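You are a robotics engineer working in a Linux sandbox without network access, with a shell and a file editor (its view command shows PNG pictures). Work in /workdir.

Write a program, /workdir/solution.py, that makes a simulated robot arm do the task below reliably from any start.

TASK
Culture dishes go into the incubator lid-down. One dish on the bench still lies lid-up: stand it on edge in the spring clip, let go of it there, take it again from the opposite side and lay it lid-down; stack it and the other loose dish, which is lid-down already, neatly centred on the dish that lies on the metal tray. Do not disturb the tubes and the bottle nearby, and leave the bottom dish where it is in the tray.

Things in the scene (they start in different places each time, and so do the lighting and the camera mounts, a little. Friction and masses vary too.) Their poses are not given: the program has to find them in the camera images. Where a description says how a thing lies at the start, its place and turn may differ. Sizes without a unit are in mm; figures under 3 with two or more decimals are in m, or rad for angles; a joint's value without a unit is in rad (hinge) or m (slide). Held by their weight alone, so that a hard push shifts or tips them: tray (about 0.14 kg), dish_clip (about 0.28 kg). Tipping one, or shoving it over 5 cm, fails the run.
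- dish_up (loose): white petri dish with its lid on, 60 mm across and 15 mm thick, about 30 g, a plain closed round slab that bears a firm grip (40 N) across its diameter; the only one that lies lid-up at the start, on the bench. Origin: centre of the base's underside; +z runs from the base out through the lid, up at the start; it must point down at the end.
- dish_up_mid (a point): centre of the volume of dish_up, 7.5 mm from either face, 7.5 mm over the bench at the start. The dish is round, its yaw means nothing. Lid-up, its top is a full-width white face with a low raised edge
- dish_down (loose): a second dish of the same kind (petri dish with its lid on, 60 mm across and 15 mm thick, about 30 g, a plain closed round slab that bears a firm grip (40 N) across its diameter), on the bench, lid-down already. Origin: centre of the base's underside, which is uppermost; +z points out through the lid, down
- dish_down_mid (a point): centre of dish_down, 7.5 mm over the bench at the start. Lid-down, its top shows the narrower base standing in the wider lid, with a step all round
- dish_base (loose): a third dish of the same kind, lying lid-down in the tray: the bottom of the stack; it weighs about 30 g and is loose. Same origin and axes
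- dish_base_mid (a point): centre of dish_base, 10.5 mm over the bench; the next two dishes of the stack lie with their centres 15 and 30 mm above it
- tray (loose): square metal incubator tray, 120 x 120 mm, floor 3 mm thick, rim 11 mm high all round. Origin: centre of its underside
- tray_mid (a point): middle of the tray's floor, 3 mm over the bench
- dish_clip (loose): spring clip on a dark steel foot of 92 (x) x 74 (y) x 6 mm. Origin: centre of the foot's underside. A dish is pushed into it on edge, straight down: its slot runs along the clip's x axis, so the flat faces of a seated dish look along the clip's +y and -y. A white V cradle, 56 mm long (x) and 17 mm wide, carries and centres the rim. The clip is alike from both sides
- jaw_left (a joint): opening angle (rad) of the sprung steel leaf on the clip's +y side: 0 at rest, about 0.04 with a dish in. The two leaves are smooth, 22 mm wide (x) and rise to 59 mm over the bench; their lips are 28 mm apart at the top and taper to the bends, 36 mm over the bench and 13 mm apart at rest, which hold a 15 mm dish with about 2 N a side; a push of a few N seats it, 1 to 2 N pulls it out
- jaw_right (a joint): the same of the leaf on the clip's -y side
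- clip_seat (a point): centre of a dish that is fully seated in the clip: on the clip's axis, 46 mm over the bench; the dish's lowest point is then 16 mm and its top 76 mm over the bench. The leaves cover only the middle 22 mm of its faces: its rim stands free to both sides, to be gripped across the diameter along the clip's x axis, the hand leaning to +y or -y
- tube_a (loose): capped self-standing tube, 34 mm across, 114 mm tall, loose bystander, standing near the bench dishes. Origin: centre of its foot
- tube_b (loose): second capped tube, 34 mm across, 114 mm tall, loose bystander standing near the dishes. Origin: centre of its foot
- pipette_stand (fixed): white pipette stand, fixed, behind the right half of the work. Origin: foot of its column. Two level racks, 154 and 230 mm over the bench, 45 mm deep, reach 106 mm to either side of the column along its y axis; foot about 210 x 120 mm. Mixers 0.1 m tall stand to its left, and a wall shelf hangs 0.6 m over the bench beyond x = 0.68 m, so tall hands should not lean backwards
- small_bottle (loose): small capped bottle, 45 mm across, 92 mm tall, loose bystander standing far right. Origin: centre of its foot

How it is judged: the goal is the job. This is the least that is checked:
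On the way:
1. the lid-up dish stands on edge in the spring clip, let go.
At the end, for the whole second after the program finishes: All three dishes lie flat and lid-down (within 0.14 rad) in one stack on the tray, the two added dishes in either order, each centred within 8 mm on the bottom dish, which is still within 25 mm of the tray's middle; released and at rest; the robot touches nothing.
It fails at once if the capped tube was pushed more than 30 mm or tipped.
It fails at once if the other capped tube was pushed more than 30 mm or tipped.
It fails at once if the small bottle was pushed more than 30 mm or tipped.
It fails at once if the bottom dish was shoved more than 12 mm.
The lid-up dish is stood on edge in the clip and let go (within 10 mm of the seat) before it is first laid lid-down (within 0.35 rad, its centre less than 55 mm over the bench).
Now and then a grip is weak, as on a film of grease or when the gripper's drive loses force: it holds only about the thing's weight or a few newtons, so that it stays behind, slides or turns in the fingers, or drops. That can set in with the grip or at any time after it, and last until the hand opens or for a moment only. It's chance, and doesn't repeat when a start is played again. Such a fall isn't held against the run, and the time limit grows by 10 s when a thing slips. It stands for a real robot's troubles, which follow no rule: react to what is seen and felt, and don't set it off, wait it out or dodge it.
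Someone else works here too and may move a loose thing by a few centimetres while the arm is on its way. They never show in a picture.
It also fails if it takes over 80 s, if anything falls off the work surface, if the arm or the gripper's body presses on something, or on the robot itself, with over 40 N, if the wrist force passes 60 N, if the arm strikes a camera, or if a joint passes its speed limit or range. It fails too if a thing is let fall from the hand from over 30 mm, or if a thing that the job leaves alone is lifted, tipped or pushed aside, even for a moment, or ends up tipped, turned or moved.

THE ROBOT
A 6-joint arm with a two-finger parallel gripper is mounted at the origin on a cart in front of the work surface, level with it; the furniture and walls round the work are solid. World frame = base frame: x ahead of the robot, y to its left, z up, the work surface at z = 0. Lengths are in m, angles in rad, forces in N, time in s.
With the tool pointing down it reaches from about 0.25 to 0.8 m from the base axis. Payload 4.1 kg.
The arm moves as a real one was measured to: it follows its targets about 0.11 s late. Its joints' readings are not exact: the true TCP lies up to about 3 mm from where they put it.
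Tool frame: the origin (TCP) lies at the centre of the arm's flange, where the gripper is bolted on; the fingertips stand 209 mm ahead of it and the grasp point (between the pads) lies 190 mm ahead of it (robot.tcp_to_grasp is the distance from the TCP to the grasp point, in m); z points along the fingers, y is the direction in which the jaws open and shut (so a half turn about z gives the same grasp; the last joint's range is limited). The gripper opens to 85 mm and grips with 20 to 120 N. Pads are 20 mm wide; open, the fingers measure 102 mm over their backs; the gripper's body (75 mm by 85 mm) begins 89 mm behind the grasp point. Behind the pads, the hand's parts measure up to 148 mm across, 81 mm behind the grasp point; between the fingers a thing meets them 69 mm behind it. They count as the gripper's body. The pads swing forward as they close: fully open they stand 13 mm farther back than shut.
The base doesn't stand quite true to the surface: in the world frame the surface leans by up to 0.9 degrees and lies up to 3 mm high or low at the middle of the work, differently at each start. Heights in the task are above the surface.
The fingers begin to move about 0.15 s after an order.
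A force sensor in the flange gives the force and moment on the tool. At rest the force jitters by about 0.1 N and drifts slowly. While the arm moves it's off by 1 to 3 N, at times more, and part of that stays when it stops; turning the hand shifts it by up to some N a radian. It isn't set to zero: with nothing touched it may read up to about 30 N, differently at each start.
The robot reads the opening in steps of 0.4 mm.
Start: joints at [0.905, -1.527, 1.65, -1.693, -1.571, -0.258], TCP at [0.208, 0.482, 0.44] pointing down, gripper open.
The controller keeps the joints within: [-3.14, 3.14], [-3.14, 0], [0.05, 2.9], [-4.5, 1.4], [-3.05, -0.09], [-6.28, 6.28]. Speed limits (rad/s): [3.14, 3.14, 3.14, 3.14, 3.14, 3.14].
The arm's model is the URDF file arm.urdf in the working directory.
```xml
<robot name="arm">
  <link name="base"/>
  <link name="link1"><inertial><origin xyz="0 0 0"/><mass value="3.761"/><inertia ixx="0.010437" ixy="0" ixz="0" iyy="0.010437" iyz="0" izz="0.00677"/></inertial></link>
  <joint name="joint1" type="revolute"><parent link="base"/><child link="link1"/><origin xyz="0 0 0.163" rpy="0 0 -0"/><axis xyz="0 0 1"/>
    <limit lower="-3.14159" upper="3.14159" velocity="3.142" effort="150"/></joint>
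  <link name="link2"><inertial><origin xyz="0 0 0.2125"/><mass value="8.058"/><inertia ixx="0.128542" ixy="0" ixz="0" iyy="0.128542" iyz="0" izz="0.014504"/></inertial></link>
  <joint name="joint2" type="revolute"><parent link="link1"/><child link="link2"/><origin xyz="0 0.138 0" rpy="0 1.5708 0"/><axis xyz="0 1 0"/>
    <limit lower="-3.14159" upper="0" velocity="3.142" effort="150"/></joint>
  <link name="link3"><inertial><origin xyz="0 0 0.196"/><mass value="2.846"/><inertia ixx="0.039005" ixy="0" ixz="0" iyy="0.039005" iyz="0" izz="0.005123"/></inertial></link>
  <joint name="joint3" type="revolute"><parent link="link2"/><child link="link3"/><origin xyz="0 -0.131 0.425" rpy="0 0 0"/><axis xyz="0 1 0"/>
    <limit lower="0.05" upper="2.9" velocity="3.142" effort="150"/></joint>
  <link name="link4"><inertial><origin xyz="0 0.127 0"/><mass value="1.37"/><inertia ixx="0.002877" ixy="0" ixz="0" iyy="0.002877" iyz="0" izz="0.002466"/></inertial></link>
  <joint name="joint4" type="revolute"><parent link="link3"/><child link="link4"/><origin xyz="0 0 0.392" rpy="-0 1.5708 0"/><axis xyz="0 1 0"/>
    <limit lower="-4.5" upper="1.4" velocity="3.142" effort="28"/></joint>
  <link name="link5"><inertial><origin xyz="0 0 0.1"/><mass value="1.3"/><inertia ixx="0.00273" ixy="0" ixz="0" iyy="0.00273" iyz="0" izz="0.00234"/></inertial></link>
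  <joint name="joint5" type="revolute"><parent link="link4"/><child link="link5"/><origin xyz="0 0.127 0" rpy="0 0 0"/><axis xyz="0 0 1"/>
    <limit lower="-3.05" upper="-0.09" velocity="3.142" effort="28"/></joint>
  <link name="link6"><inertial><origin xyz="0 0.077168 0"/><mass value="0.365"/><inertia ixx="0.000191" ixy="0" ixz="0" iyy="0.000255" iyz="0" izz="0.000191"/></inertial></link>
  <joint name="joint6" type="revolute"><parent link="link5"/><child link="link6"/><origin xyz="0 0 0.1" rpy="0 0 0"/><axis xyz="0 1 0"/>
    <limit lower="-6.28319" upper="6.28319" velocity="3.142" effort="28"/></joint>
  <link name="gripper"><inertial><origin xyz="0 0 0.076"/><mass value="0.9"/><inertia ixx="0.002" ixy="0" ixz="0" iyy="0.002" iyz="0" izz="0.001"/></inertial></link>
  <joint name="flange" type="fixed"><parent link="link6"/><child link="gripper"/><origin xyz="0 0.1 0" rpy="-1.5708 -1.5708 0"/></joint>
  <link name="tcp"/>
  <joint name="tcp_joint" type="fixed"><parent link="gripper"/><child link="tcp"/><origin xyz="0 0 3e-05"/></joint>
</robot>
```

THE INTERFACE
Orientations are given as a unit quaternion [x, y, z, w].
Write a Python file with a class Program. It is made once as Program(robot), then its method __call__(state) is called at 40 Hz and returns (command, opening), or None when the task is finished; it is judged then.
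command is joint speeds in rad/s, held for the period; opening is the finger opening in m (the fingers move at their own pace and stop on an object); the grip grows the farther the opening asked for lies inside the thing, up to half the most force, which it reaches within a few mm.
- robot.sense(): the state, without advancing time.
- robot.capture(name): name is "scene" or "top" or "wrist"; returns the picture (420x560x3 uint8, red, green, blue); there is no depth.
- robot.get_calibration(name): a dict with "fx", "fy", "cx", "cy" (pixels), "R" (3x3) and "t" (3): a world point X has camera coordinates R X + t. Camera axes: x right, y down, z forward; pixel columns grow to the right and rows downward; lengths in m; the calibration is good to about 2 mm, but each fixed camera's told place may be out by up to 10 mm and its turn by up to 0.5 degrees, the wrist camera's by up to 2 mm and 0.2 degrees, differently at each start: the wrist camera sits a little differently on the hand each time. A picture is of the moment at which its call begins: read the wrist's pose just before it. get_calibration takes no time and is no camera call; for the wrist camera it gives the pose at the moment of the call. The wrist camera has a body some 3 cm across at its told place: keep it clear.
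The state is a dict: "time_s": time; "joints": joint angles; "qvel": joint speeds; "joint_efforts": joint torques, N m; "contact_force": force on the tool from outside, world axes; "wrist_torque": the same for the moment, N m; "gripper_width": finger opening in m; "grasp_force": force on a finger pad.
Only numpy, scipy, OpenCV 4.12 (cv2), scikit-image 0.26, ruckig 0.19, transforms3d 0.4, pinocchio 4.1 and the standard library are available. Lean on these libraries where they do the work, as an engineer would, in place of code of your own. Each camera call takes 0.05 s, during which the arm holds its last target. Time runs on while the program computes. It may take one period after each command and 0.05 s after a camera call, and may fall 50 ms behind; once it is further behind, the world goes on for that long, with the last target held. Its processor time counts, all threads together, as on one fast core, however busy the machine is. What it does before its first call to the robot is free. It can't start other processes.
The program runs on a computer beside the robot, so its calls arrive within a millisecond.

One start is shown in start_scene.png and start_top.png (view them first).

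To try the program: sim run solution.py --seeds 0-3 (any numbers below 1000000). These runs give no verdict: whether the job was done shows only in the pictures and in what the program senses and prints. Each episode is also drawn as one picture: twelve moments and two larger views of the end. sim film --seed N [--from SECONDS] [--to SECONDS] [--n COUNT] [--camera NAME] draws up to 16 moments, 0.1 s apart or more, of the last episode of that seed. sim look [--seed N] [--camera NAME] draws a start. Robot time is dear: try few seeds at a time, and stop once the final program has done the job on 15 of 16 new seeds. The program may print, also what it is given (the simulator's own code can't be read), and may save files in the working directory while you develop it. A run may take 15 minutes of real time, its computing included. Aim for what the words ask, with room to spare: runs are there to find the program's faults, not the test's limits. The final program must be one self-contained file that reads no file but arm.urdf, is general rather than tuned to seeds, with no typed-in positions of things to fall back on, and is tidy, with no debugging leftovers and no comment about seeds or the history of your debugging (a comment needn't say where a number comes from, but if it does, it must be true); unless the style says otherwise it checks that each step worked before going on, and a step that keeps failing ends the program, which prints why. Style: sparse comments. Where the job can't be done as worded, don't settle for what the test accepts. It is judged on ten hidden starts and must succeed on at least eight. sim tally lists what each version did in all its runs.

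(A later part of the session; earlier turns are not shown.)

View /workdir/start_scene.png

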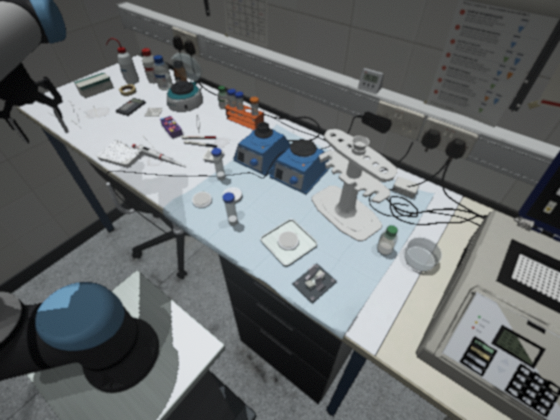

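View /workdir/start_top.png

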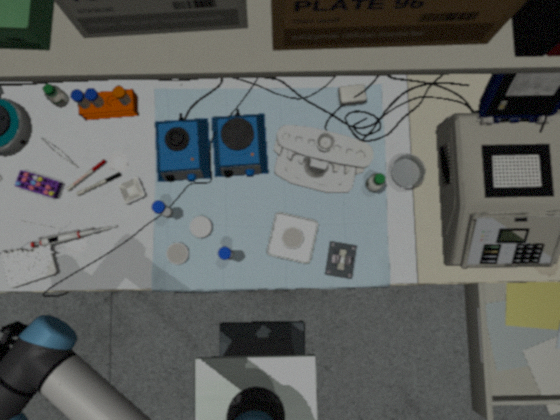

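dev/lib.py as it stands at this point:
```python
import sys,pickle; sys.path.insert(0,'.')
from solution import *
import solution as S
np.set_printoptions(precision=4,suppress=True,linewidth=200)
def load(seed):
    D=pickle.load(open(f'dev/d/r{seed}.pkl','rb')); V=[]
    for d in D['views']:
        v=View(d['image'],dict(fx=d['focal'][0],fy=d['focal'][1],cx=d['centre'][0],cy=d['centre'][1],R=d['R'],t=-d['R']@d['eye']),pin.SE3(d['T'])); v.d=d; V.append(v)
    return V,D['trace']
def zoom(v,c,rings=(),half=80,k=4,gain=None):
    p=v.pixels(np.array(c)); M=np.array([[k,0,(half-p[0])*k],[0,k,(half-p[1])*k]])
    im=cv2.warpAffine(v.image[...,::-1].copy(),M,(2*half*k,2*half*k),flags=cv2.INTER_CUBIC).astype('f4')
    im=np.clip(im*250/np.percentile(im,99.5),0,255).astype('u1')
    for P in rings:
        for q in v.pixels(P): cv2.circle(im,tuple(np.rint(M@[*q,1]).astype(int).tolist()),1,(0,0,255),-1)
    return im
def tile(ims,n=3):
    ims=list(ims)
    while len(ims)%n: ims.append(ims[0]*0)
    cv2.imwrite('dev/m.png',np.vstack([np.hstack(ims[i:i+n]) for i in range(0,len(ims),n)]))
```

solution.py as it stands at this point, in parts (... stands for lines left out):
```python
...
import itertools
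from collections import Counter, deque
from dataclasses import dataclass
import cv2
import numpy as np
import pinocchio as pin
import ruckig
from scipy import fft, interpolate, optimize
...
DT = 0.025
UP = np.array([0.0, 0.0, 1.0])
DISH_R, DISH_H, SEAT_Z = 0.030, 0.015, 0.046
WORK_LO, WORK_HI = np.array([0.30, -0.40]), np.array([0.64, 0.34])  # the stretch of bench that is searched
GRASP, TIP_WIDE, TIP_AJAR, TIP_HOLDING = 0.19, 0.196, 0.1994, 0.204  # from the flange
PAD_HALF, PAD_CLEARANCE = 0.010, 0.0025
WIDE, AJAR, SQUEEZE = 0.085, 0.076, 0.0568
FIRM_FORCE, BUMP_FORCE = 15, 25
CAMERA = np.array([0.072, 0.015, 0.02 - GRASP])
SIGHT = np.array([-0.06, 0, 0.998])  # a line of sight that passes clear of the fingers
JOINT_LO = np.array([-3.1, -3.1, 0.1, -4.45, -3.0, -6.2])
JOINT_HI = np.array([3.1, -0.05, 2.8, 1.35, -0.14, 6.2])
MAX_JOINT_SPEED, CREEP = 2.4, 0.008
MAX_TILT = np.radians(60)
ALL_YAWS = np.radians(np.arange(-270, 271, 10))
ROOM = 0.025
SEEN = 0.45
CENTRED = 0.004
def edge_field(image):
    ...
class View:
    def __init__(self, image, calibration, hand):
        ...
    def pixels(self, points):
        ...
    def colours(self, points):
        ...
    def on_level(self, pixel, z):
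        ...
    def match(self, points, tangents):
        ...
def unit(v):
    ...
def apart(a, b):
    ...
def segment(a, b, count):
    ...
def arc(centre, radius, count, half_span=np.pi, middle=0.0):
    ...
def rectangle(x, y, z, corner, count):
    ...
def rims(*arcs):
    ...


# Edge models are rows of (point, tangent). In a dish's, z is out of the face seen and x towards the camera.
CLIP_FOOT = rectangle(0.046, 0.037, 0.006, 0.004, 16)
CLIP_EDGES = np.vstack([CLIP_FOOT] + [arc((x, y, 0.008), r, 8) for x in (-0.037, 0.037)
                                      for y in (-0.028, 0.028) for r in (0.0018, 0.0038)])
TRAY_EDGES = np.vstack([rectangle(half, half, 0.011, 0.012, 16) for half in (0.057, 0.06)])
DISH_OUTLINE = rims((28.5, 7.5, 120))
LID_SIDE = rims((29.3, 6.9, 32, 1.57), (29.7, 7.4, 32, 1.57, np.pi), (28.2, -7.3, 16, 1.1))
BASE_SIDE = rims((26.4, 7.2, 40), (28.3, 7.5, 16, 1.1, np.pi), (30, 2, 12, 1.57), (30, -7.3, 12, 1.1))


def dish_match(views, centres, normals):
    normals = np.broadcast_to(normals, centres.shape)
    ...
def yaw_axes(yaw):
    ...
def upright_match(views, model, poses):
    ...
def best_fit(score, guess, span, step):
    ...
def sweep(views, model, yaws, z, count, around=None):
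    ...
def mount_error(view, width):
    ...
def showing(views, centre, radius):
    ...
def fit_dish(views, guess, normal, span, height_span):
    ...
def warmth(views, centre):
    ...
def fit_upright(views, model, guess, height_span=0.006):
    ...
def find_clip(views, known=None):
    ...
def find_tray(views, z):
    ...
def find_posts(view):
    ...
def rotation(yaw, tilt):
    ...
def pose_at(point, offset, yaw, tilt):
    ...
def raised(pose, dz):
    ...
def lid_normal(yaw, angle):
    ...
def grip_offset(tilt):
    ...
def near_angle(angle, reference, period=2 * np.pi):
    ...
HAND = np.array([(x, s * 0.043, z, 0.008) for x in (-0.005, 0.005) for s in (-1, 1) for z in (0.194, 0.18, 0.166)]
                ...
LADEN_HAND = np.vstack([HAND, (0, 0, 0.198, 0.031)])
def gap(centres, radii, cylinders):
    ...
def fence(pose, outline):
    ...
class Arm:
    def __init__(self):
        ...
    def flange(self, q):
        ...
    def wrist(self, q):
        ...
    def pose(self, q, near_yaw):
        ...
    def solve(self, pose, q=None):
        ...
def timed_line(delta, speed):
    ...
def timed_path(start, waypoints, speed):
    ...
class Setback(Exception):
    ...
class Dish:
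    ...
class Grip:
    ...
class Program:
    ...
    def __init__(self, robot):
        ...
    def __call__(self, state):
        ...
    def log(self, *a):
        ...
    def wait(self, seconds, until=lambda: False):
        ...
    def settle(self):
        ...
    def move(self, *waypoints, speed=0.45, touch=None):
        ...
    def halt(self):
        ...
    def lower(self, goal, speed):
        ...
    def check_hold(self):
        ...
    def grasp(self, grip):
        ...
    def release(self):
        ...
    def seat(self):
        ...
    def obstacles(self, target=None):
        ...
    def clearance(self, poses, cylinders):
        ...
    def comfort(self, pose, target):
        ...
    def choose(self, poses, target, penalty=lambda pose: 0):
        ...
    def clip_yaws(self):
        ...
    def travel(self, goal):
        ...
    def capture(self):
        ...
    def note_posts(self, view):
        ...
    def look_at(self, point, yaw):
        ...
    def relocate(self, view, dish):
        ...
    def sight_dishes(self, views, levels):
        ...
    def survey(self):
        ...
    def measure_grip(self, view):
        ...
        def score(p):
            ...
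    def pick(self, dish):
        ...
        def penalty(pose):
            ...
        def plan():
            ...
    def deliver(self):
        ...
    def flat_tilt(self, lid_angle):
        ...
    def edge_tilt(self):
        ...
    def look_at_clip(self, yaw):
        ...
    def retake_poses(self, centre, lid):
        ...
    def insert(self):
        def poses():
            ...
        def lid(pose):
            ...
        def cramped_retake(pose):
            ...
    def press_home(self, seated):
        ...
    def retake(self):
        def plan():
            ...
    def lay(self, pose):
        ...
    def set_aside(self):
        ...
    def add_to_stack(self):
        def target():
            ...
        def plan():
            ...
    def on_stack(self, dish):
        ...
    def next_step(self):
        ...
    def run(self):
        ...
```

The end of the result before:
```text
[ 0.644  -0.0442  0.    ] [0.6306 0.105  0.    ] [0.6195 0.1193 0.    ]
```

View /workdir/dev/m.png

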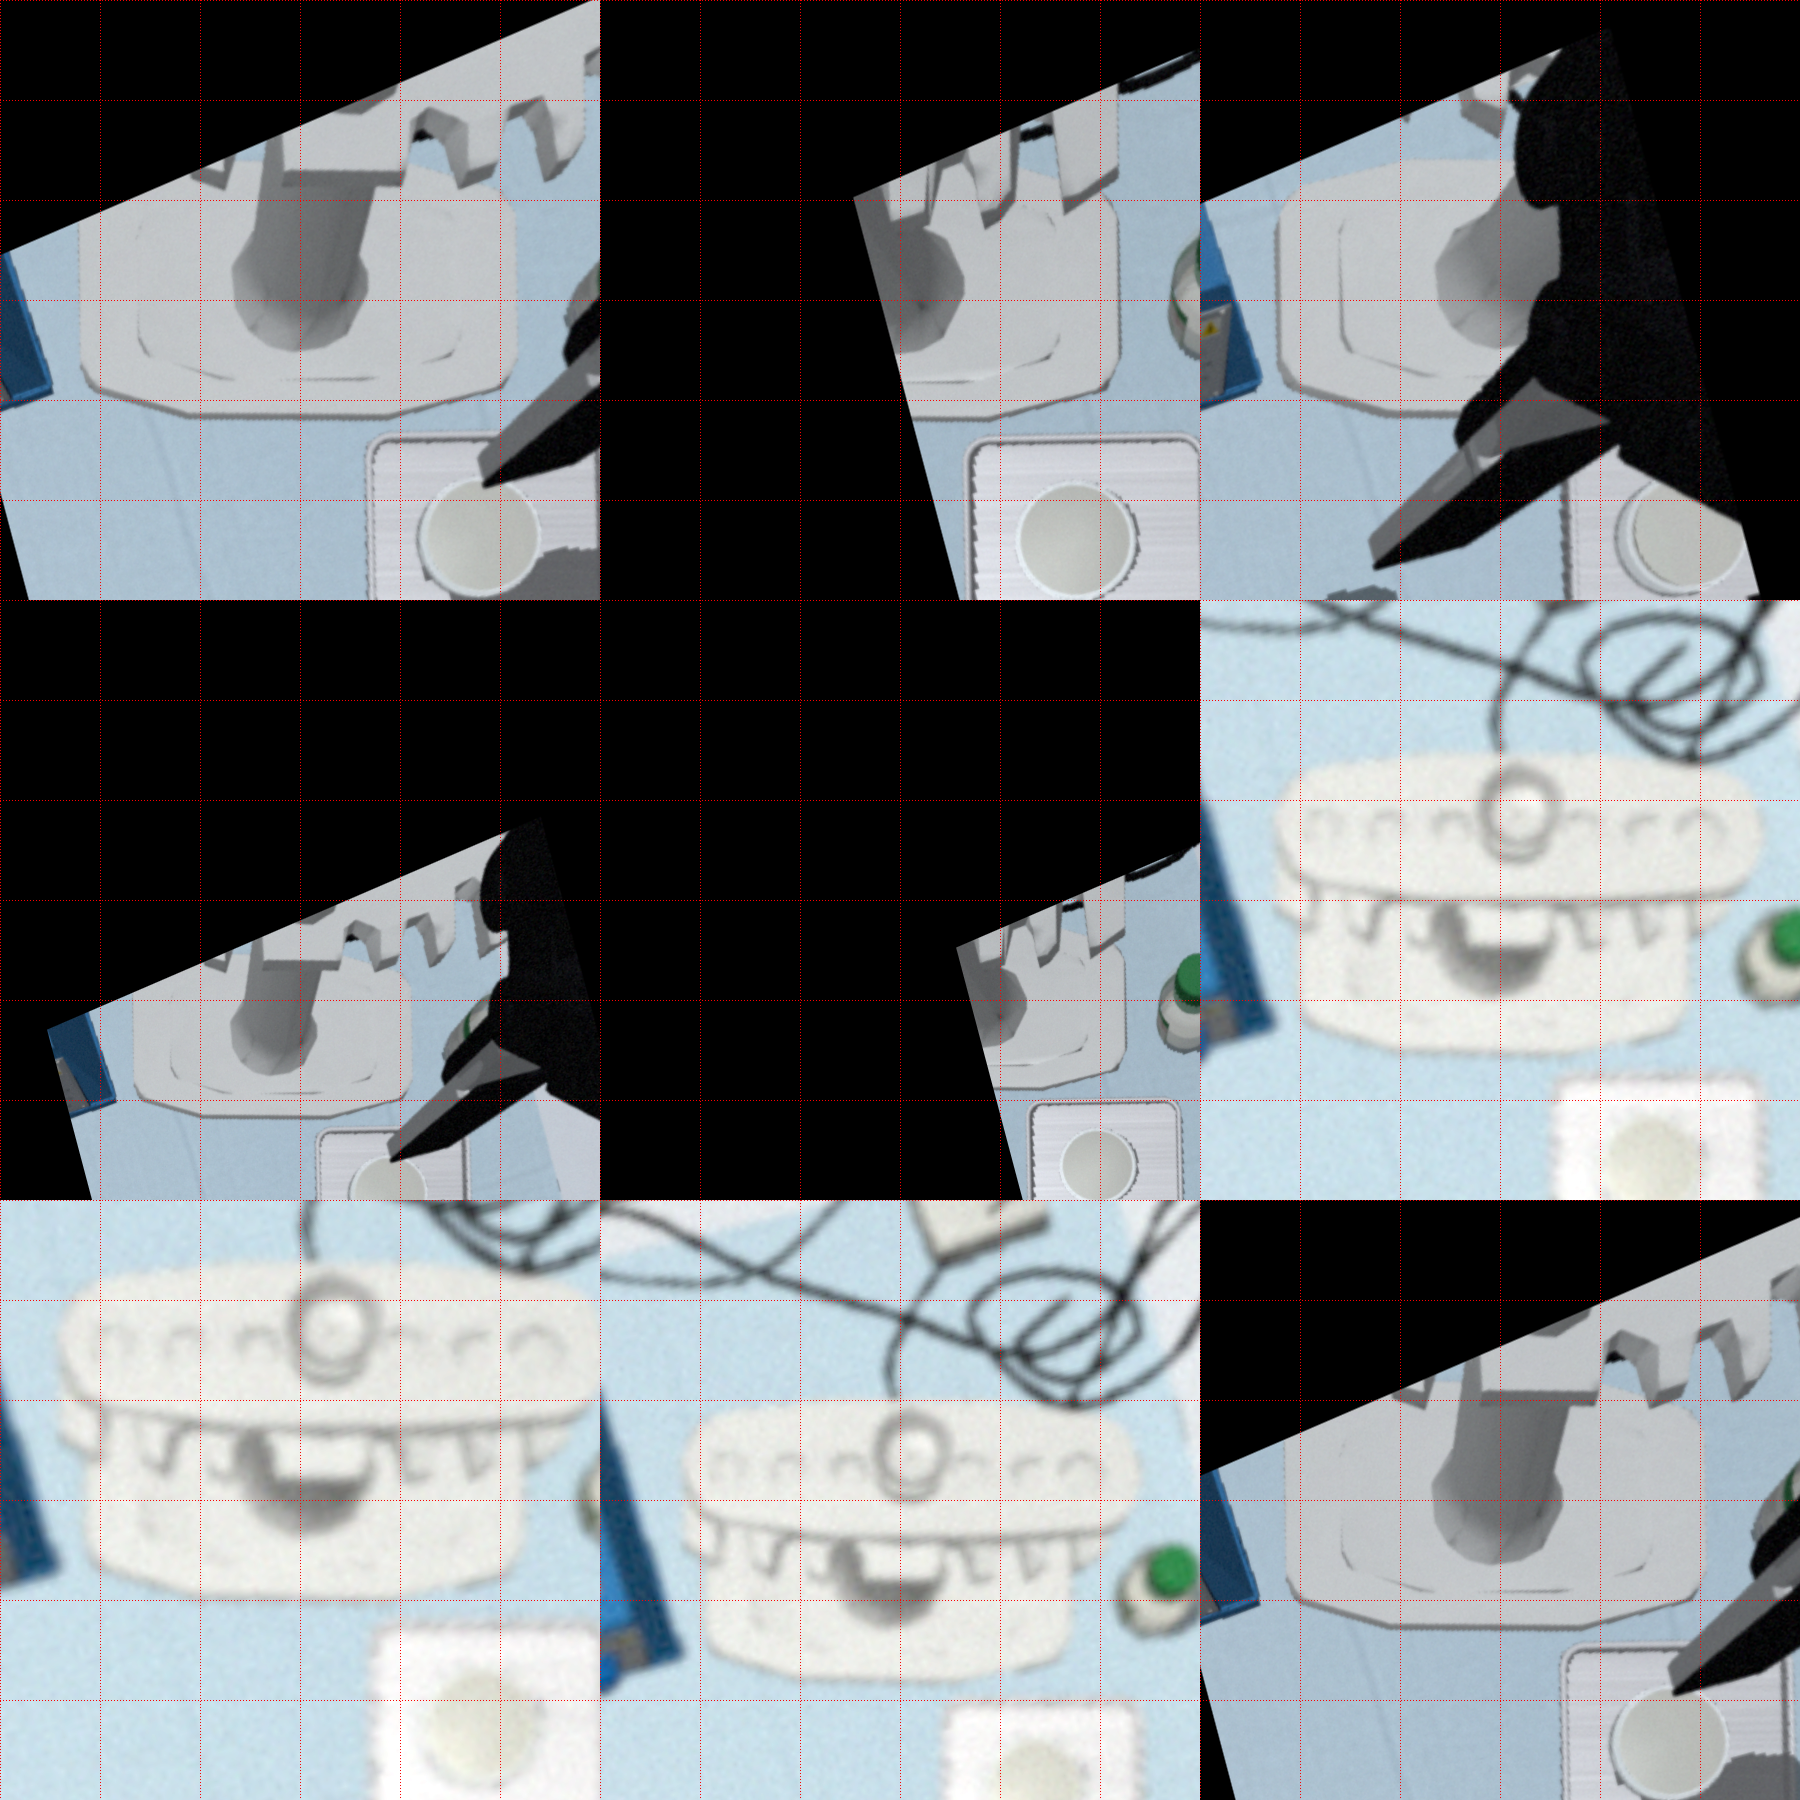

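```bash
cd /workdir; cat > dev/t6.py <<'E'
from lib import *
# (seed, views, centre, lid)
C=[(0,[10,11,12],[.4835,.0919,.0104],1),(1,[10,11,12],[.4756,.2138,.0065],1),(2,[11,12,13],[.5082,.2142,.0084],1),(4,[20,21,22],[.4497,.186,.0096],1),
(0,[4,5,6],[.4054,.2203,.0109],-1),(1,[4,5,6],[.5612,.0625,.0054],-1),(2,[4,5,6],[.5189,.0692,.0064],-1),(4,[4,5,6],[.4971,.1053,.009],-1)]
ims=[]
for s,idx,c,l in C:
    V,T=load(s); c=np.array(c)
    for i in idx:
        v=V[i]; rings=[arc(c+h*l*UP,r,40)[:,:3] for r,h in((.03,.0075),(.0283,-.0075))]
        k=200/np.linalg.norm(v.pixels(c+unit(np.cross(v.eye-c,UP))*.036)-v.pixels(c)); p=v.pixels(c)
        M=np.array([[k,0,200-p[0]*k],[0,k,200-p[1]*k]])
        im=cv2.warpAffine(v.image[...,::-1].copy(),M,(400,400),flags=cv2.INTER_CUBIC).astype('f4')
        lo,hi=np.percentile(im[120:280,60:340],[3,99.5]); lo=min(lo,hi-40)-15
        im=np.clip((im-lo)*250/(hi-lo),0,255).astype('u1')
        for P,col in zip(rings,((0,0,255),(0,200,0))):
            for q in v.pixels(P): cv2.circle(im,tuple(np.rint(M@[*q,1]).astype(int).tolist()),1,col,-1)
        ims.append(im)
tile([ims[(j+4*h)*3+i] for j in range(4) for h in (0,1) for i in range(3)],6)
E
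python dev/t6.py
```

View /workdir/dev/m.png

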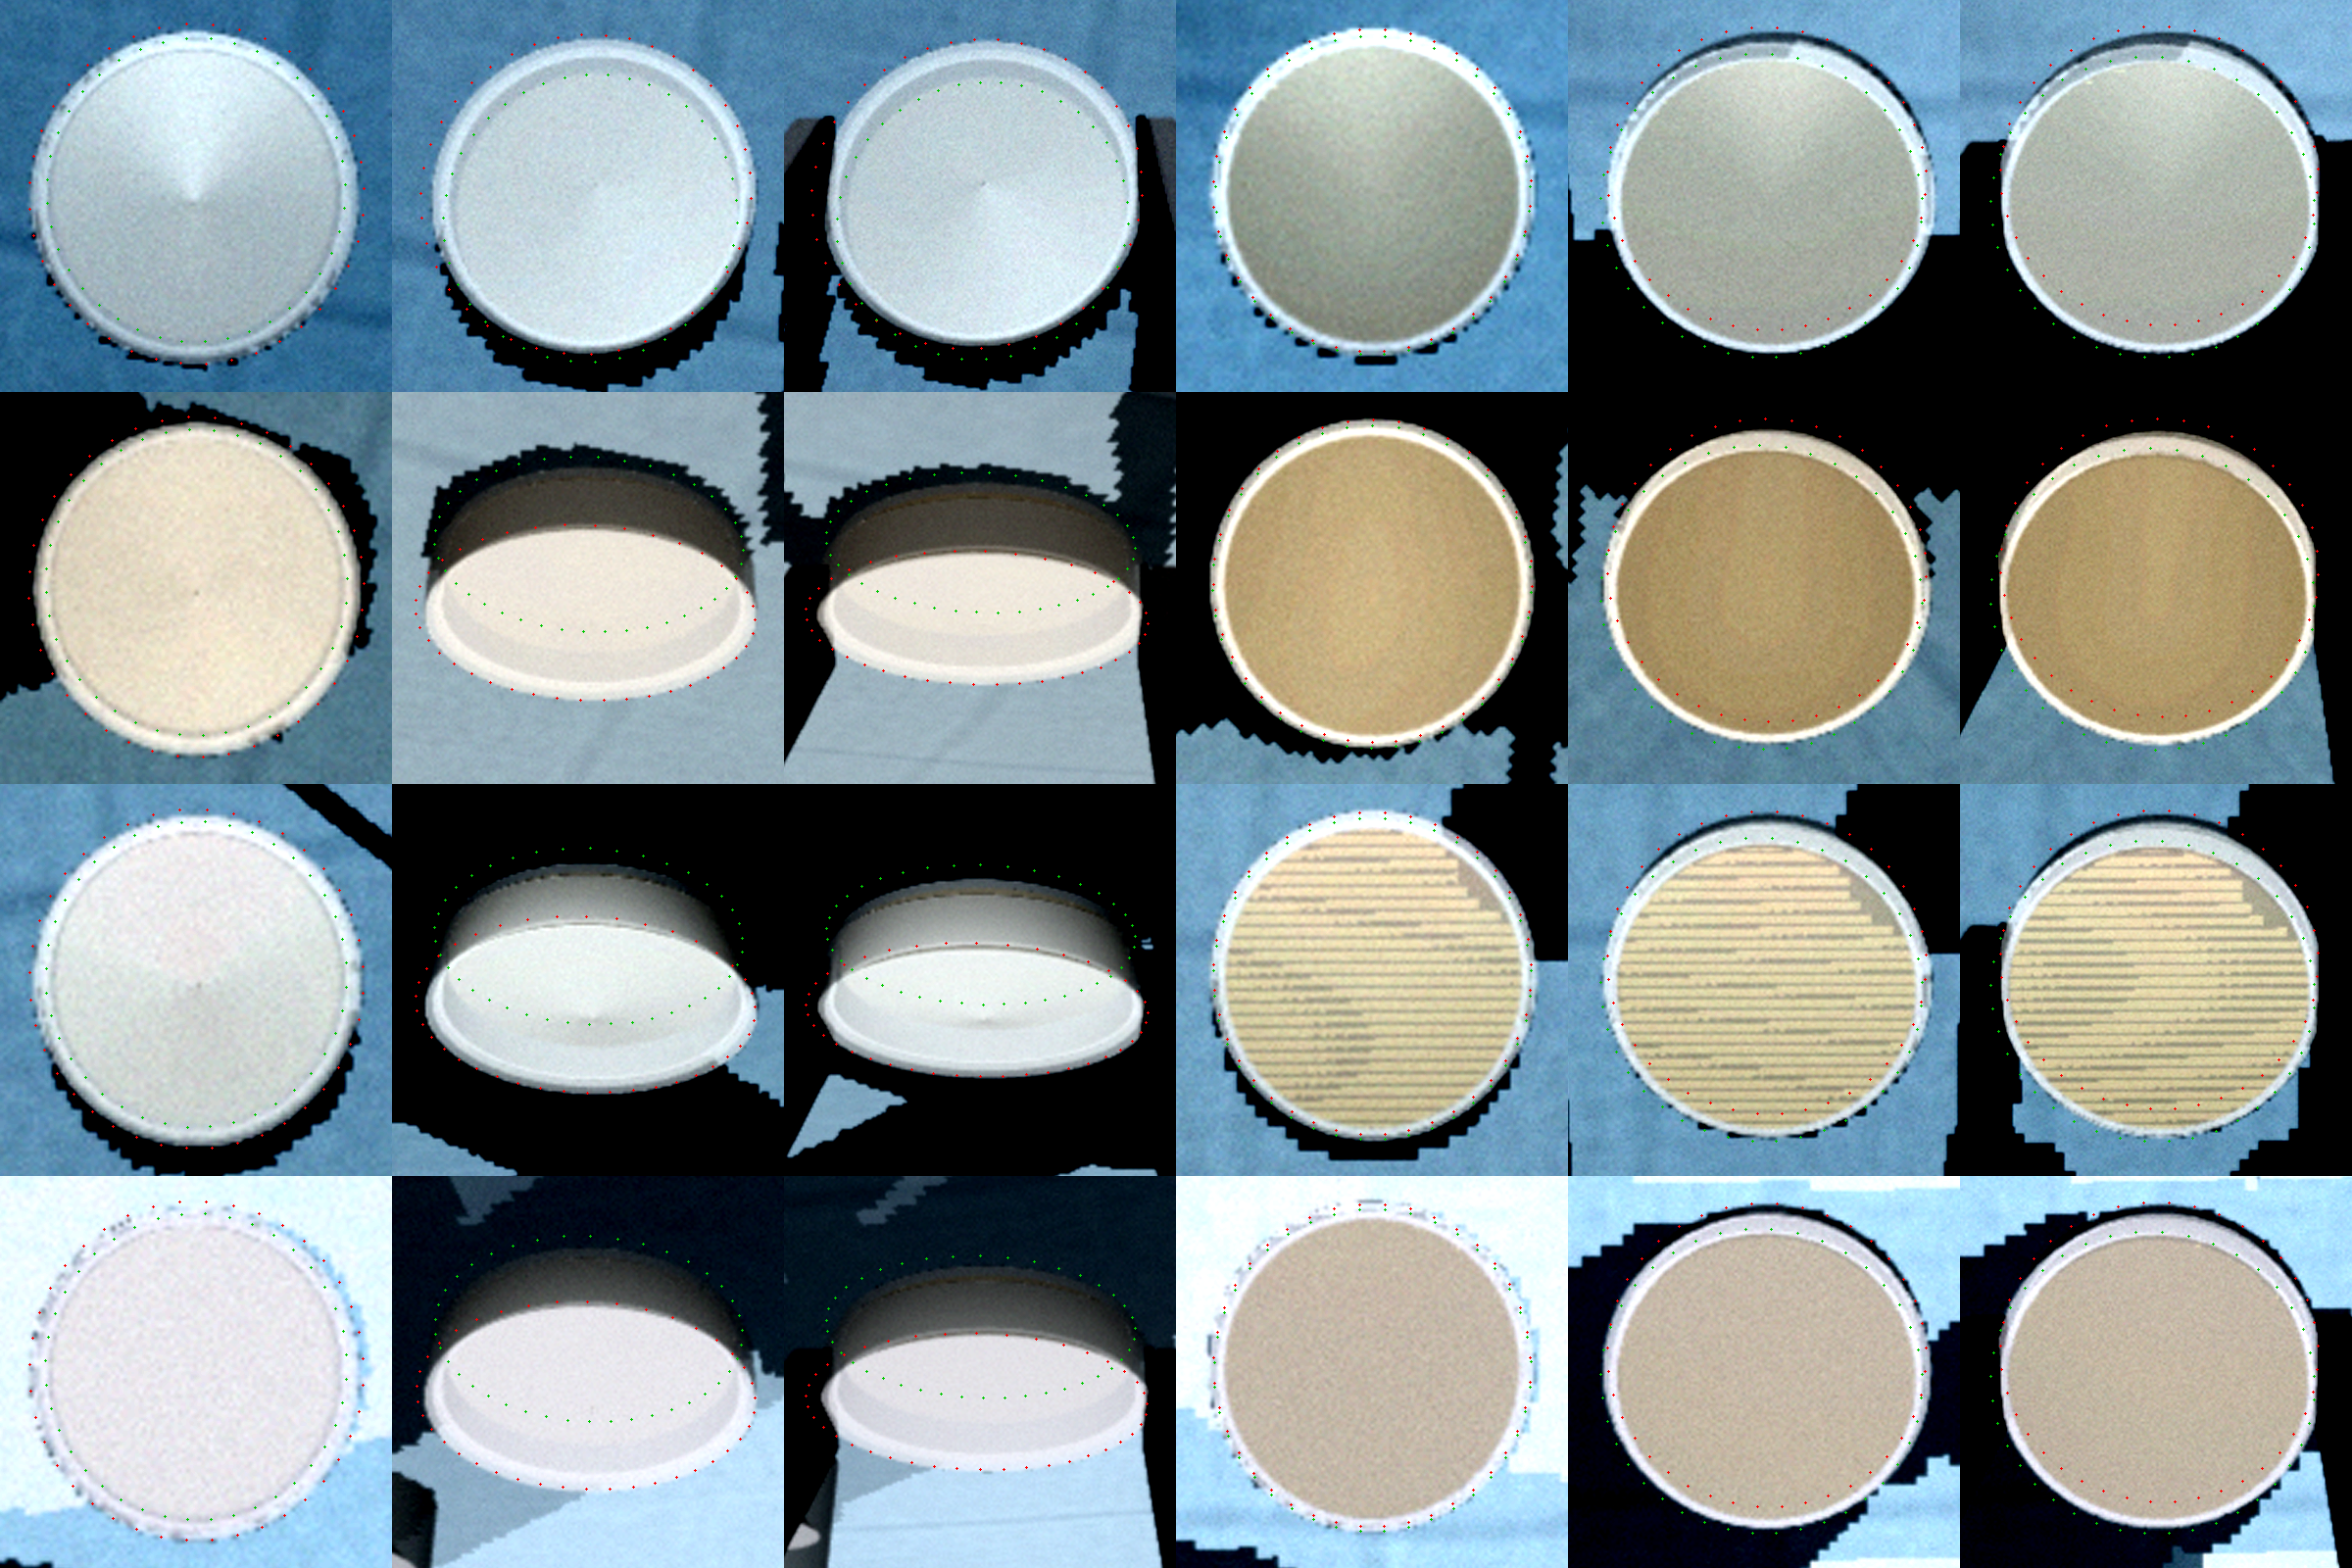

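```bash
cd /workdir; cat > dev/t7.py <<'E'
from lib import *
C=[(0,[10,11,12],[.4835,.0919,.0104],1),(1,[10,11,12],[.4756,.2138,.0065],1),(2,[11,12,13],[.5082,.2142,.0084],1),(4,[20,21,22],[.4497,.186,.0096],1),
(0,[4,5,6],[.4054,.2203,.0109],-1),(1,[4,5,6],[.5612,.0625,.0054],-1),(2,[4,5,6],[.5189,.0692,.0064],-1),(4,[4,5,6],[.4971,.1053,.009],-1),
(0,[9,16,18],[.511,-.225,.023],-1),(1,[9,17],[.4559,-.0484,.0212],-1)]
L={s:load(s)[0] for s in (0,1,2,4)}
def axes(v,c,l):
    z=UP; y=unit(np.cross(z,v.eye-c)); return np.array([np.cross(y,z),y,z])
for l,M in ((1,[[29.,7.,28,1.57,0],[29.2,7.3,28,1.57,np.pi],[26.3,7,12,1.57,np.pi],[27.5,-6.5,12,1.1,0]]),
            (-1,[[26.2,7.3,20,1.57,0],[26.2,7.3,20,1.57,np.pi],[27.8,7.3,16,1.3,np.pi],[28,2,12,1.2,0],[29.1,-7.3,12,1.2,0]])):
    Sm=[(L[s][i],np.array(c)) for s,idx,c,ll in C if ll==l for i in idx]
    off=[np.zeros(2) for _ in Sm]
    def sc(v,c,model,o):
        A=axes(v,c,l); r=unit(v.eye-c); B=np.array([np.cross(A[1],r),A[1]])
        return v.match((c+o@B)[:,None]+model[:,:3]@A,np.broadcast_to(model[:,3:]@A,(len(o),len(model),3)))
    for it in range(5):
        model=rims(*M); qs=[]
        for k,(v,c) in enumerate(Sm):
            off[k],q=best_fit(lambda o:sc(v,c,model,o),np.zeros(2),[.002,.002],[.0005,.0005]); qs.append(q)
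        for j in range(len(M)):
            def f(p): return np.array([np.mean([sc(v,c,rims((r,h,*M[j][2:])),o[None])[0] for (v,c),o in zip(Sm,off)]) for r,h in p])
            p,q=best_fit(f,np.array(M[j][:2]),[.6,.6],[.3,.3]); M[j][:2]=p.round(2).tolist()
            if it==4: print(M[j],q)
    print(np.mean(qs),np.array(qs)); print(np.array(off).T*1000)
E
python dev/t7.py
```

```text
[29.24, 7.05, 28, 1.57, 0] 1.2318073511123657
[29.32, 7.28, 28, 1.57, 3.141592653589793] 1.201707363128662
[25.91, 8.98, 12, 1.57, 3.141592653589793] 0.7343595027923584
[26.87, -7.16, 12, 1.1, 0] 0.9088879227638245
1.098143955071767 [0.9895 1.0961 1.0342 1.114  1.1907 1.0809 1.098  1.3577 1.3223 0.6537 1.1589 1.0818]
[[-0.2719  0.7052  0.0243 -0.2048 -0.5323 -0.3362 -0.101  -1.0568 -0.9851 -0.4766 -0.7555 -0.4569]
 [ 0.3979  1.3416  0.8945 -0.0484 -0.892  -0.701  -0.0992 -0.7964 -0.919   1.143  -0.8139 -1.6616]]
[26.28, 6.98, 20, 1.57, 0] 1.2381768226623535
[26.49, 6.68, 20, 1.57, 3.141592653589793] 1.058349370956421
[29.1, 5.26, 16, 1.3, 3.141592653589793] 1.2029531002044678
[29.18, 3.21, 12, 1.2, 0] 1.2111129760742188
[29.54, -5.62, 12, 1.2, 0] 0.9898873567581177
1.1447192290249992 [1.2556 1.2263 1.1484 1.2978 1.2821 1.2024 1.1968 1.1452 1.1253 0.8836 1.2655 1.1817 1.1806 1.0643 0.571  1.2046 1.229 ]
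[[ 0.6472  0.7025  0.6994  0.5728  1.0696  0.86    0.5118  0.7652  0.7816  0.367   0.9198  0.9927  0.0417  0.8912 -0.0891  0.2724  0.6076]
 [-0.0864 -1.4167 -1.0538  0.0427 -0.5764 -0.5223 -0.2019 -0.7157 -0.9394  0.2313 -0.6293 -0.6422  0.4626 -1.4507  1.2469  0.0441  0.8488]]
```

```bash
cd /workdir; cat > dev/t7.py <<'E'
from lib import *
C=[(0,[10,11,12],[.4835,.0919,.0104],1),(1,[10,11,12],[.4756,.2138,.0065],1),(2,[11,12,13],[.5082,.2142,.0084],1),(4,[20,21,22],[.4497,.186,.0096],1),
(0,[4,5,6],[.4054,.2203,.0109],-1),(1,[4,5,6],[.5612,.0625,.0054],-1),(2,[4,5,6],[.5189,.0692,.0064],-1),(4,[4,5,6],[.4971,.1053,.009],-1)]
L={s:load(s)[0] for s in (0,1,2,4)}
def axes(v,c,l):
    z=UP; y=unit(np.cross(z,v.eye-c)); return np.array([np.cross(y,z),y,z])
for l,M in ((1,[[29.2,7.3,28,1.57,0],[29.3,7.4,28,1.57,np.pi],[26.3,7.5,12,1.57,np.pi],[27,-6.8,12,1.1,0]]),
            (-1,[[26.5,5.3,40,np.pi,0],[29.3,3.5,16,1.3,np.pi],[29.3,1.5,12,1.2,0],[29.5,-7.3,12,1.2,0]])):
    G=[([L[s][i] for i in idx],np.array(c)) for s,idx,c,ll in C if ll==l]
    lat=[[0,0,0] for _ in G]
    def sc(v,cs,model):
        A=axes(v,cs[0],l)
        return v.match(cs[:,None]+model[:,:3]@A,np.broadcast_to(model[:,3:]@A,(len(cs),len(model),3)))
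    for it in range(6):
        model=rims(*M); P=[]
        for vs,c in G:
            # shared position along the line of view; free sideways
            x=vs[1].hand.rotation[:,1]; f=np.cross(x,UP)
            p,q=best_fit(lambda o:np.mean([sc(v,c+o[:,:1]*f+o[:,1+k:2+k]*x,model) for k,v in enumerate(vs)],0),np.zeros(4),[.002,.001,.0015,.0015],[.0005]*4)
            P+=[(v,c+p[0]*f+p[1+k]*x) for k,v in enumerate(vs)]
            if it==5: print(p*1000,q)
        for j in range(len(M)):
            def f(p): return np.array([np.mean([sc(v,c[None],rims((r,h,*M[j][2:])))[0] for v,c in P]) for r,h in p])
            p,q=best_fit(f,np.array(M[j][:2]),[.6,.6],[.3,.3]); M[j][:2]=p.round(2).tolist()
            if it==5: print(M[j],q)
E
python dev/t7.py
```

```text
[ 0.2483 -0.2382  1.4213  1.0819] 1.1401277780532837
[ 0.1302 -0.03    0.7649  0.8229] 1.1753894090652466
[0.823  0.1528 0.6818 0.7226] 1.305301308631897
[ 0.3467 -1.0444  0.7486  1.5229] 1.0056060552597046
[29.26, 7.58, 28, 1.57, 0] 1.2029141187667847
[29.16, 7.99, 28, 1.57, 3.141592653589793] 1.2028933763504028
[29.15, 8.0, 12, 1.57, 3.141592653589793] 1.2148901224136353
[26.86, -6.59, 12, 1.1, 0] 0.8847370147705078
[-0.0442  0.0183  1.4678  1.0911] 1.2298513650894165
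[-0.2889  0.0055  0.6709  0.5893] 1.2582898139953613
[-0.1955  0.1792  0.7293  0.9288] 1.152974009513855
[-0.3133 -0.2391  0.7405  0.7351] 1.1087183952331543
[26.45, 5.51, 40, 3.141592653589793, 0] 1.154405951499939
[28.77, 4.97, 16, 1.3, 3.141592653589793] 1.3379902839660645
[29.4, 2.33, 12, 1.2, 0] 1.2860873937606812
[29.84, -4.88, 12, 1.2, 0] 0.9997615218162537
```

```bash
cd /workdir; python - <<'E'
import re
s=open('solution.py').read()
s=re.sub(r"LID_SIDE = .*\n","LID_SIDE = rims((29.2, 7.5, 60), (26.3, 7.3, 8, 1.3, np.pi), (26.9, -6.7, 12, 1.1))\n",s)
s=re.sub(r"BASE_SIDE = .*\n","BASE_SIDE = rims((26.45, 5.5, 40), (28.6, 5.3, 16, 1.4, np.pi), (29.3, 2.4, 12, 1.3), (29.4, -6.3, 12, 1.1))\n",s)
s=s.replace("DISH_OUTLINE = rims((28.5, 7.5, 120))","DISH_OUTLINE = rims((28.5, 7.5, 120))")
open('solution.py','w').write(s)
E
cat > dev/t8.py <<'E'
from lib import *
ims=[]
for s,a,b in ((1,15,16),(2,16,17),(4,25,26),(0,15,16)):
    V,T=load(s); clip=V[b].d['clip']; p=V[b].d['pose']; lid=lid_normal(p[3],-np.sign(p[4])*np.pi/2)
    c2,q=fit_upright([V[a],V[b]],CLIP_EDGES,clip); c3,q3=fit_upright([V[b]],CLIP_EDGES,clip)
    seat=c2[:3]+.046*UP
    c,qq=best_fit(lambda x:dish_match([V[a],V[b]],x,lid),seat,[.004,.004,.008],[.001]*3)
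    print(s,clip,c2,q,c3,q3,c-seat,qq)
    ax=np.array([UP,np.cross(lid,UP),lid])
    ims.append(zoom(V[b],seat-.015*UP,[seat+arc((0,0,-.0055),.02645,40)[:,:3]@ax,c2[:3]+CLIP_EDGES[:,:3]@yaw_axes(c2[3])],half=110,k=3))
    # in hand
    first=None
    for i,v in enumerate(V):
        g=v.d['grip']
        if not g: first=None; continue
        first=first or g; off,lam=first; yaw,tilt=v.d['pose'][3:]
        along=unit(off-CAMERA)*[1,0,1]; axes=np.array([np.cross([0,1,0],along),along])
        def score(p): return dish_match([v],v.hand.translation+(GRASP*UP+off+p[:,:2]@axes)@v.hand.rotation.T,lid_normal(yaw,tilt-lam-p[:,2]))
        print('   ',i,round(np.degrees(lam)),*best_fit(score,np.zeros(3),[.003,0,0],[.001,.002,.05]),*best_fit(score,np.zeros(3),[.018,.015,.8],[.001,.003,.07]))
tile(ims,2)
E
python dev/t8.py
```

View /workdir/dev/m.png

```text
1 [ 0.4972 -0.2373 -0.0024  0.0268] [ 0.4971 -0.2373 -0.0028  0.0265] 0.9077819585800171 [ 0.4971 -0.241  -0.0031  0.0219] 0.7635951042175293 [-0.0001  0.0007  0.004 ] 0.819688081741333
    6 180 [0.0006 0.     0.    ] 1.1811164617538452 [ 0.0005  0.0021 -0.0556] 1.2062790393829346
    7 180 [0.0006 0.     0.    ] 1.1215909719467163 [ 0.0005  0.0028 -0.0744] 1.1731297969818115
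    8 180 [0.0006 0.     0.    ] 1.2174676656723022 [ 0.0007  0.001  -0.0178] 1.2425975799560547
    12 45 [0.0002 0.     0.    ] 1.0509331226348877 [ 0.0002  0.0023 -0.0085] 1.0979080200195312
    13 45 [0.0003 0.     0.    ] 0.9042774438858032 [ 0.0003  0.0018 -0.0091] 0.9338148832321167
    14 45 [0.0002 0.     0.    ] 0.9100292325019836 [ 0.0002  0.0021 -0.0082] 0.9575530886650085
    17 135 [0.0011 0.     0.    ] 1.0068436861038208 [0.0011 0.002  0.0373] 1.083147406578064
    18 135 [0.001 0.    0.   ] 1.1010749340057373 [0.0011 0.0025 0.0451] 1.2248328924179077
2 [ 0.4542 -0.052  -0.0036 -0.2248] [ 0.4541 -0.0521 -0.0039 -0.2236] 1.1078091859817505 [ 0.4538 -0.0527 -0.0047 -0.2217] 0.8223792314529419 [0.0002 0.0007 0.0048] 0.7416444420814514
    6 180 [0.0003 0.     0.    ] 1.1076302528381348 [ 0.0003  0.0004 -0.0138] 1.1216204166412354
    7 180 [0.0004 0.     0.    ] 1.082603931427002 [ 0.0004  0.0004 -0.0082] 1.0884466171264648
    8 180 [0.0004 0.     0.    ] 1.1175479888916016 [ 0.0004  0.0006 -0.0111] 1.1292190551757812
    13 45 [-0.0003  0.      0.    ] 1.3354424238204956 [-0.0003  0.0012 -0.0018] 1.3563566207885742
    14 45 [-0.0002  0.      0.    ] 0.9109074473381042 [-0.0003  0.0012 -0.0006] 0.9333175420761108
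    15 45 [-0.0004  0.      0.    ] 0.8571910858154297 [0.0012 0.0082 0.0489] 0.8953151702880859
    18 127 [0.0012 0.     0.    ] 0.8341366052627563 [0.001  0.0039 0.088 ] 0.9635492563247681
    19 127 [0.0012 0.     0.    ] 0.9601564407348633 [0.0009 0.0034 0.087 ] 1.0373905897140503
4 [ 0.5112 -0.0977  0.0002 -0.1507] [ 0.511  -0.0977 -0.0008 -0.1488] 0.9966946244239807 [ 0.5103 -0.1014  0.0003 -0.1553] 0.7125842571258545 [-0.0001  0.0012  0.0054] 0.737126886844635
    6 180 [0.0006 0.     0.    ] 1.213404893875122 [ 0.0007  0.0005 -0.0208] 1.2282207012176514
    7 180 [0.0007 0.     0.    ] 0.9996410608291626 [ 0.0003  0.0033 -0.1235] 1.115530252456665
    8 180 [0.0006 0.     0.    ] 1.0508668422698975 [ 0.0004  0.0027 -0.1038] 1.0803622007369995
    22 45 [-0.0001  0.      0.    ] 0.9724998474121094 [-0.0002  0.0032 -0.0212] 1.0751415491104126
    23 45 [-0.0001  0.      0.    ] 0.7260442972183228 [ 0.      0.0052 -0.0411] 0.7800273895263672
    24 45 [-0.0001  0.      0.    ] 0.7360765933990479 [0.0012 0.0103 0.0232] 0.8148600459098816
    27 135 [0.0012 0.     0.    ] 1.115515947341919 [0.0012 0.0021 0.0386] 1.1830116510391235
    28 135 [0.0013 0.     0.    ] 1.0221550464630127 [0.0013 0.0024 0.0368] 1.0759379863739014
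0 [ 0.4466 -0.0783 -0.0013  0.2023] [ 0.4465 -0.0787  0.0003  0.2025] 0.8246513605117798 [ 0.4456 -0.0804  0.0004  0.2016] 0.9703815579414368 [-0.0018 -0.      0.0021] 0.7918471097946167
    6 180 [0.0002 0.     0.    ] 1.1965372562408447 [ 0.0002  0.0006 -0.0132] 1.2040101289749146
    7 180 [0.0003 0.     0.    ] 1.1567316055297852 [ 0.0003  0.0011 -0.0326] 1.173200249671936
    8 180 [0.0004 0.     0.    ] 1.2498276233673096 [ 0.0003  0.0002 -0.01  ] 1.258226752281189
    12 -45 [-0.0003  0.      0.    ] 1.0706672668457031 [-0.0002  0.0009  0.0451] 1.12517249584198
    13 -45 [-0.0001  0.      0.    ] 0.8150650858879089 [0.     0.0025 0.4302] 0.989340603351593
    14 -45 [-0.0001  0.      0.    ] 0.9852937459945679 [0.     0.0025 0.0641] 1.026908278465271
    17 225 [0.0026 0.     0.    ] 0.8971573710441589 [ 0.0025  0.0006 -0.0012] 0.8969382047653198
    18 225 [0.0024 0.     0.    ] 1.0128090381622314 [0.0025 0.0009 0.0069] 1.0370700359344482
    22 180 [0.0006 0.     0.    ] 1.1535643339157104 [ 0.0006  0.0016 -0.0547] 1.2144865989685059
    23 180 [0.0007 0.     0.    ] 1.114471197128296 [ 0.0005  0.0025 -0.0848] 1.2145789861679077
    24 180 [0.0007 0.     0.    ] 1.2443166971206665 [ 0.0007  0.001  -0.0368] 1.280807375907898
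```

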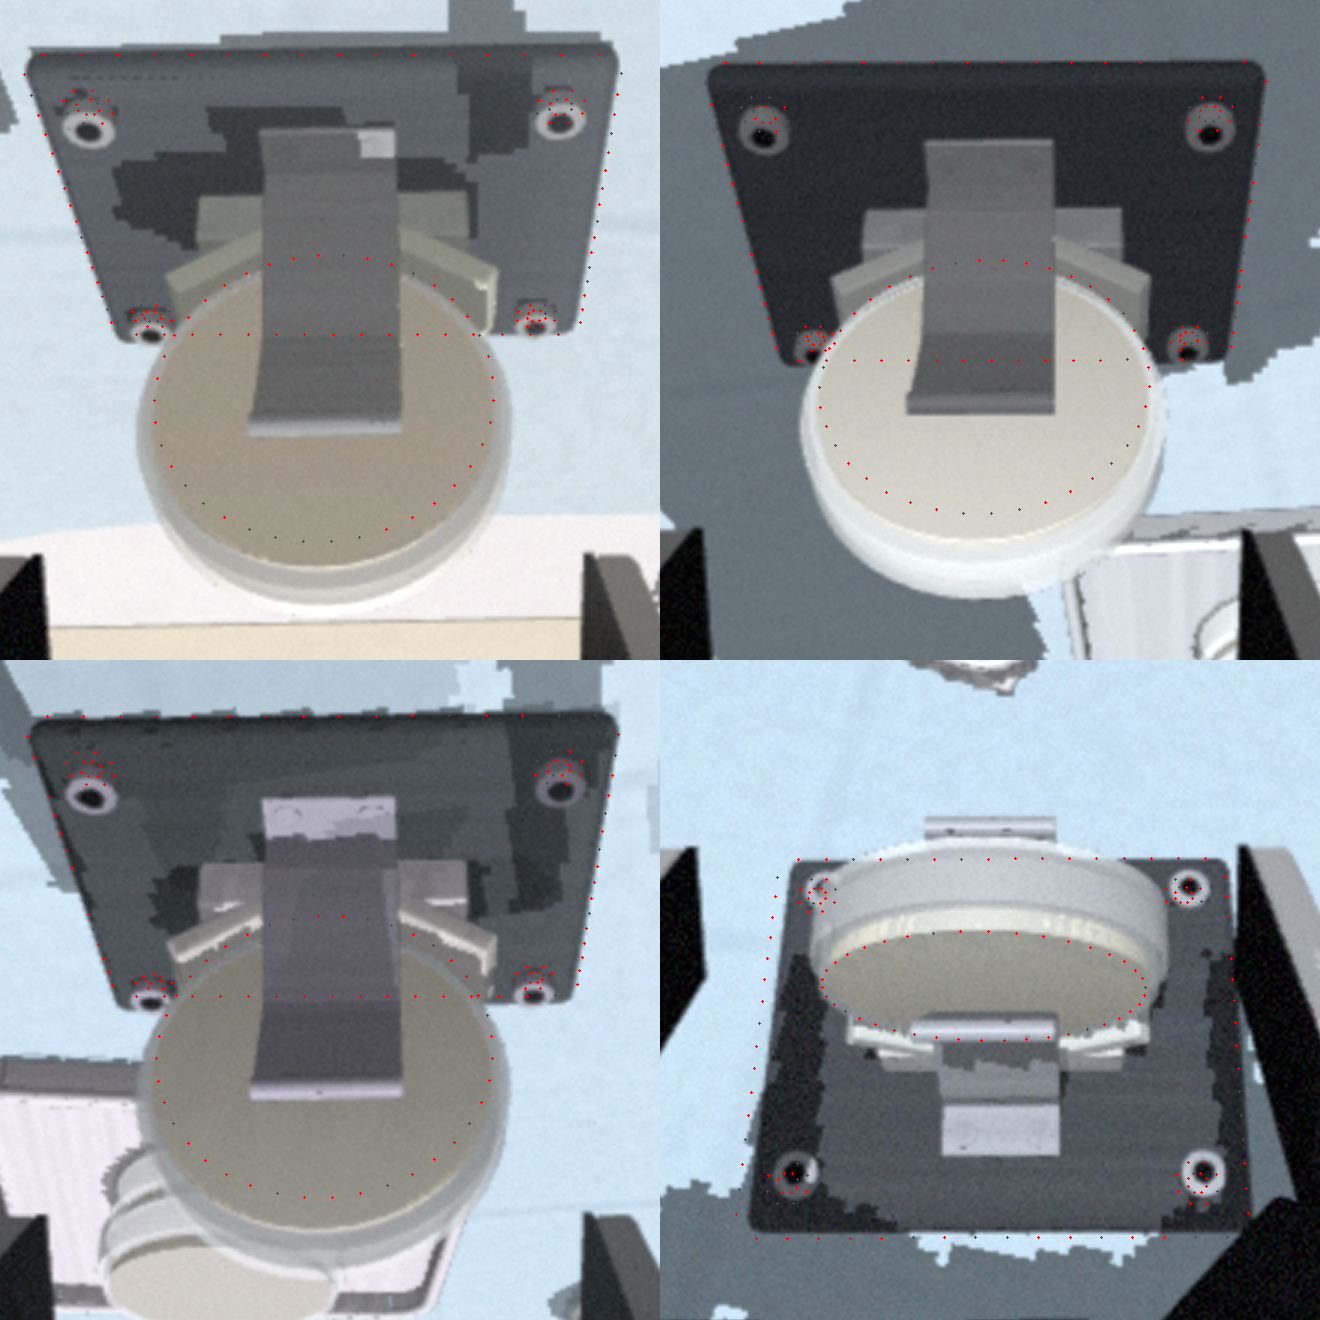

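```bash
cd /workdir; cat > dev/t9.py <<'E'
from lib import *
def screws(x0,y0,z,r1=.0018,r2=.0038): return np.vstack([arc((x,y,z),r,12) for x in (-x0,x0) for y in (-y0,y0) for r in (r1,r2)])
for s,a,b in ((1,15,16),(2,16,17),(4,25,26),(0,15,16),(0,13,14)):
    V,T=load(s); clip=V[b].d['clip']
    print(s,clip)
    for name,vs in(('both',[V[a],V[b]]),('top',[V[a]]),('obl',[V[b]])):
        print('  ',name,'screws',*fit_upright(vs,screws(.037,.028,.008),clip+[0,0,.002,0]),'foot',*fit_upright(vs,CLIP_FOOT,clip+[0,0,.002,0]))
    c=fit_upright([V[a],V[b]],screws(.037,.028,.008),clip+[0,0,.002,0])[0]
    c[:2]=fit_upright([V[a]],screws(.037,.028,.008),c,0)[0][:2]
    print('   dims',best_fit(lambda P:np.array([upright_match([V[a]],screws(p[0],p[1],.008,p[2],p[3]),c[None])[0] for p in P]),np.array([.037,.028,.0018,.0038]),[.0005,.0005,0.0002,.0002],[.00025,.00025,.0002,.0002]),
      best_fit(lambda P:np.array([upright_match([V[a]],rectangle(p[0],p[1],.006,.004,16),c[None])[0] for p in P]),np.array([.046,.037]),[.001,.001],[.00025]*2))
E
python dev/t9.py
```

```text
1 [ 0.4972 -0.2373 -0.0024  0.0268]
   both screws [ 0.4971 -0.2374  0.001   0.0313] 0.937065601348877 foot [ 0.4969 -0.2371 -0.004   0.0312] 1.382691740989685
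   top screws [ 0.4973 -0.2373 -0.0003  0.0271] 1.2554455995559692 foot [ 0.4971 -0.2371 -0.0041  0.03  ] 1.6401560306549072
   obl screws [ 0.4974 -0.2391 -0.0002  0.0469] 0.8323206901550293 foot [ 0.4967 -0.2369 -0.0041  0.0298] 1.189464807510376
   dims (array([0.0368, 0.0278, 0.0018, 0.004 ]), np.float64(1.2704863548278809)) (array([0.045 , 0.0364]), np.float64(1.514548659324646))
2 [ 0.4542 -0.052  -0.0036 -0.2248]
   both screws [ 0.4541 -0.052   0.0006 -0.2251] 0.9126240015029907 foot [ 0.4541 -0.0521 -0.0044 -0.2233] 1.4285073280334473
   top screws [ 0.4542 -0.052  -0.0016 -0.2237] 1.3792223930358887 foot [ 0.4542 -0.052  -0.0055 -0.2234] 1.6996959447860718
   obl screws [ 0.4532 -0.0543 -0.0013 -0.2259] 0.737647533416748 foot [ 0.4538 -0.0526 -0.0046 -0.2244] 1.2522313594818115
   dims (array([0.0367, 0.0278, 0.0017, 0.004 ]), np.float64(1.4382365942001343)) (array([0.045 , 0.0362]), np.float64(1.6415756940841675))
4 [ 0.5112 -0.0977  0.0002 -0.1507]
   both screws [ 0.5112 -0.0975  0.0044 -0.1472] 0.9489816427230835 foot [ 0.5109 -0.0976 -0.0011 -0.1483] 1.4207371473312378
   top screws [ 0.5112 -0.0976  0.0022 -0.1503] 1.3636504411697388 foot [ 0.5111 -0.0977 -0.0018 -0.1519] 1.7736995220184326
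   obl screws [ 0.5107 -0.0997  0.0028 -0.1392] 0.8408520817756653 foot [ 0.5103 -0.1007 -0.0007 -0.1537] 1.1011147499084473
   dims (array([0.0367, 0.0278, 0.0018, 0.004 ]), np.float64(1.3877058029174805)) (array([0.045 , 0.0362]), np.float64(1.7156751155853271))
0 [ 0.4466 -0.0783 -0.0013  0.2023]
   both screws [ 0.4465 -0.0787  0.0032  0.2018] 0.7268224358558655 foot [ 0.4463 -0.079  -0.0004  0.2041] 1.016319751739502
   top screws [ 0.4467 -0.0784  0.0016  0.2018] 1.2133339643478394 foot [ 0.4467 -0.0784 -0.0029  0.2002] 1.6084750890731812
   obl screws [ 0.4456 -0.0805  0.0007  0.2038] 1.1359056234359741 foot [ 0.4456 -0.0806 -0.0038  0.2022] 1.3416893482208252
   dims (array([0.0367, 0.0278, 0.0018, 0.0041]), np.float64(1.3152425289154053)) (array([0.045 , 0.0362]), np.float64(1.594329595565796))
0 [ 0.4465 -0.078  -0.0012  0.1946]
   both screws [ 0.4471 -0.0783  0.0047  0.195 ] 0.8915421962738037 foot [ 0.4472 -0.0783 -0.001   0.1917] 1.2232496738433838
   top screws [ 0.4466 -0.0782  0.0014  0.1944] 1.2083635330200195 foot [ 0.4466 -0.0781 -0.0033  0.1952] 1.6703987121582031
   obl screws [ 0.4474 -0.0781  0.0046  0.1939] 1.00412118434906 foot [ 0.447  -0.0752  0.0002  0.1924] 1.2416105270385742
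   dims (array([0.0365, 0.0277, 0.0017, 0.0041]), np.float64(1.2871493101119995)) (array([0.0448, 0.0363]), np.float64(1.5827189683914185))
```

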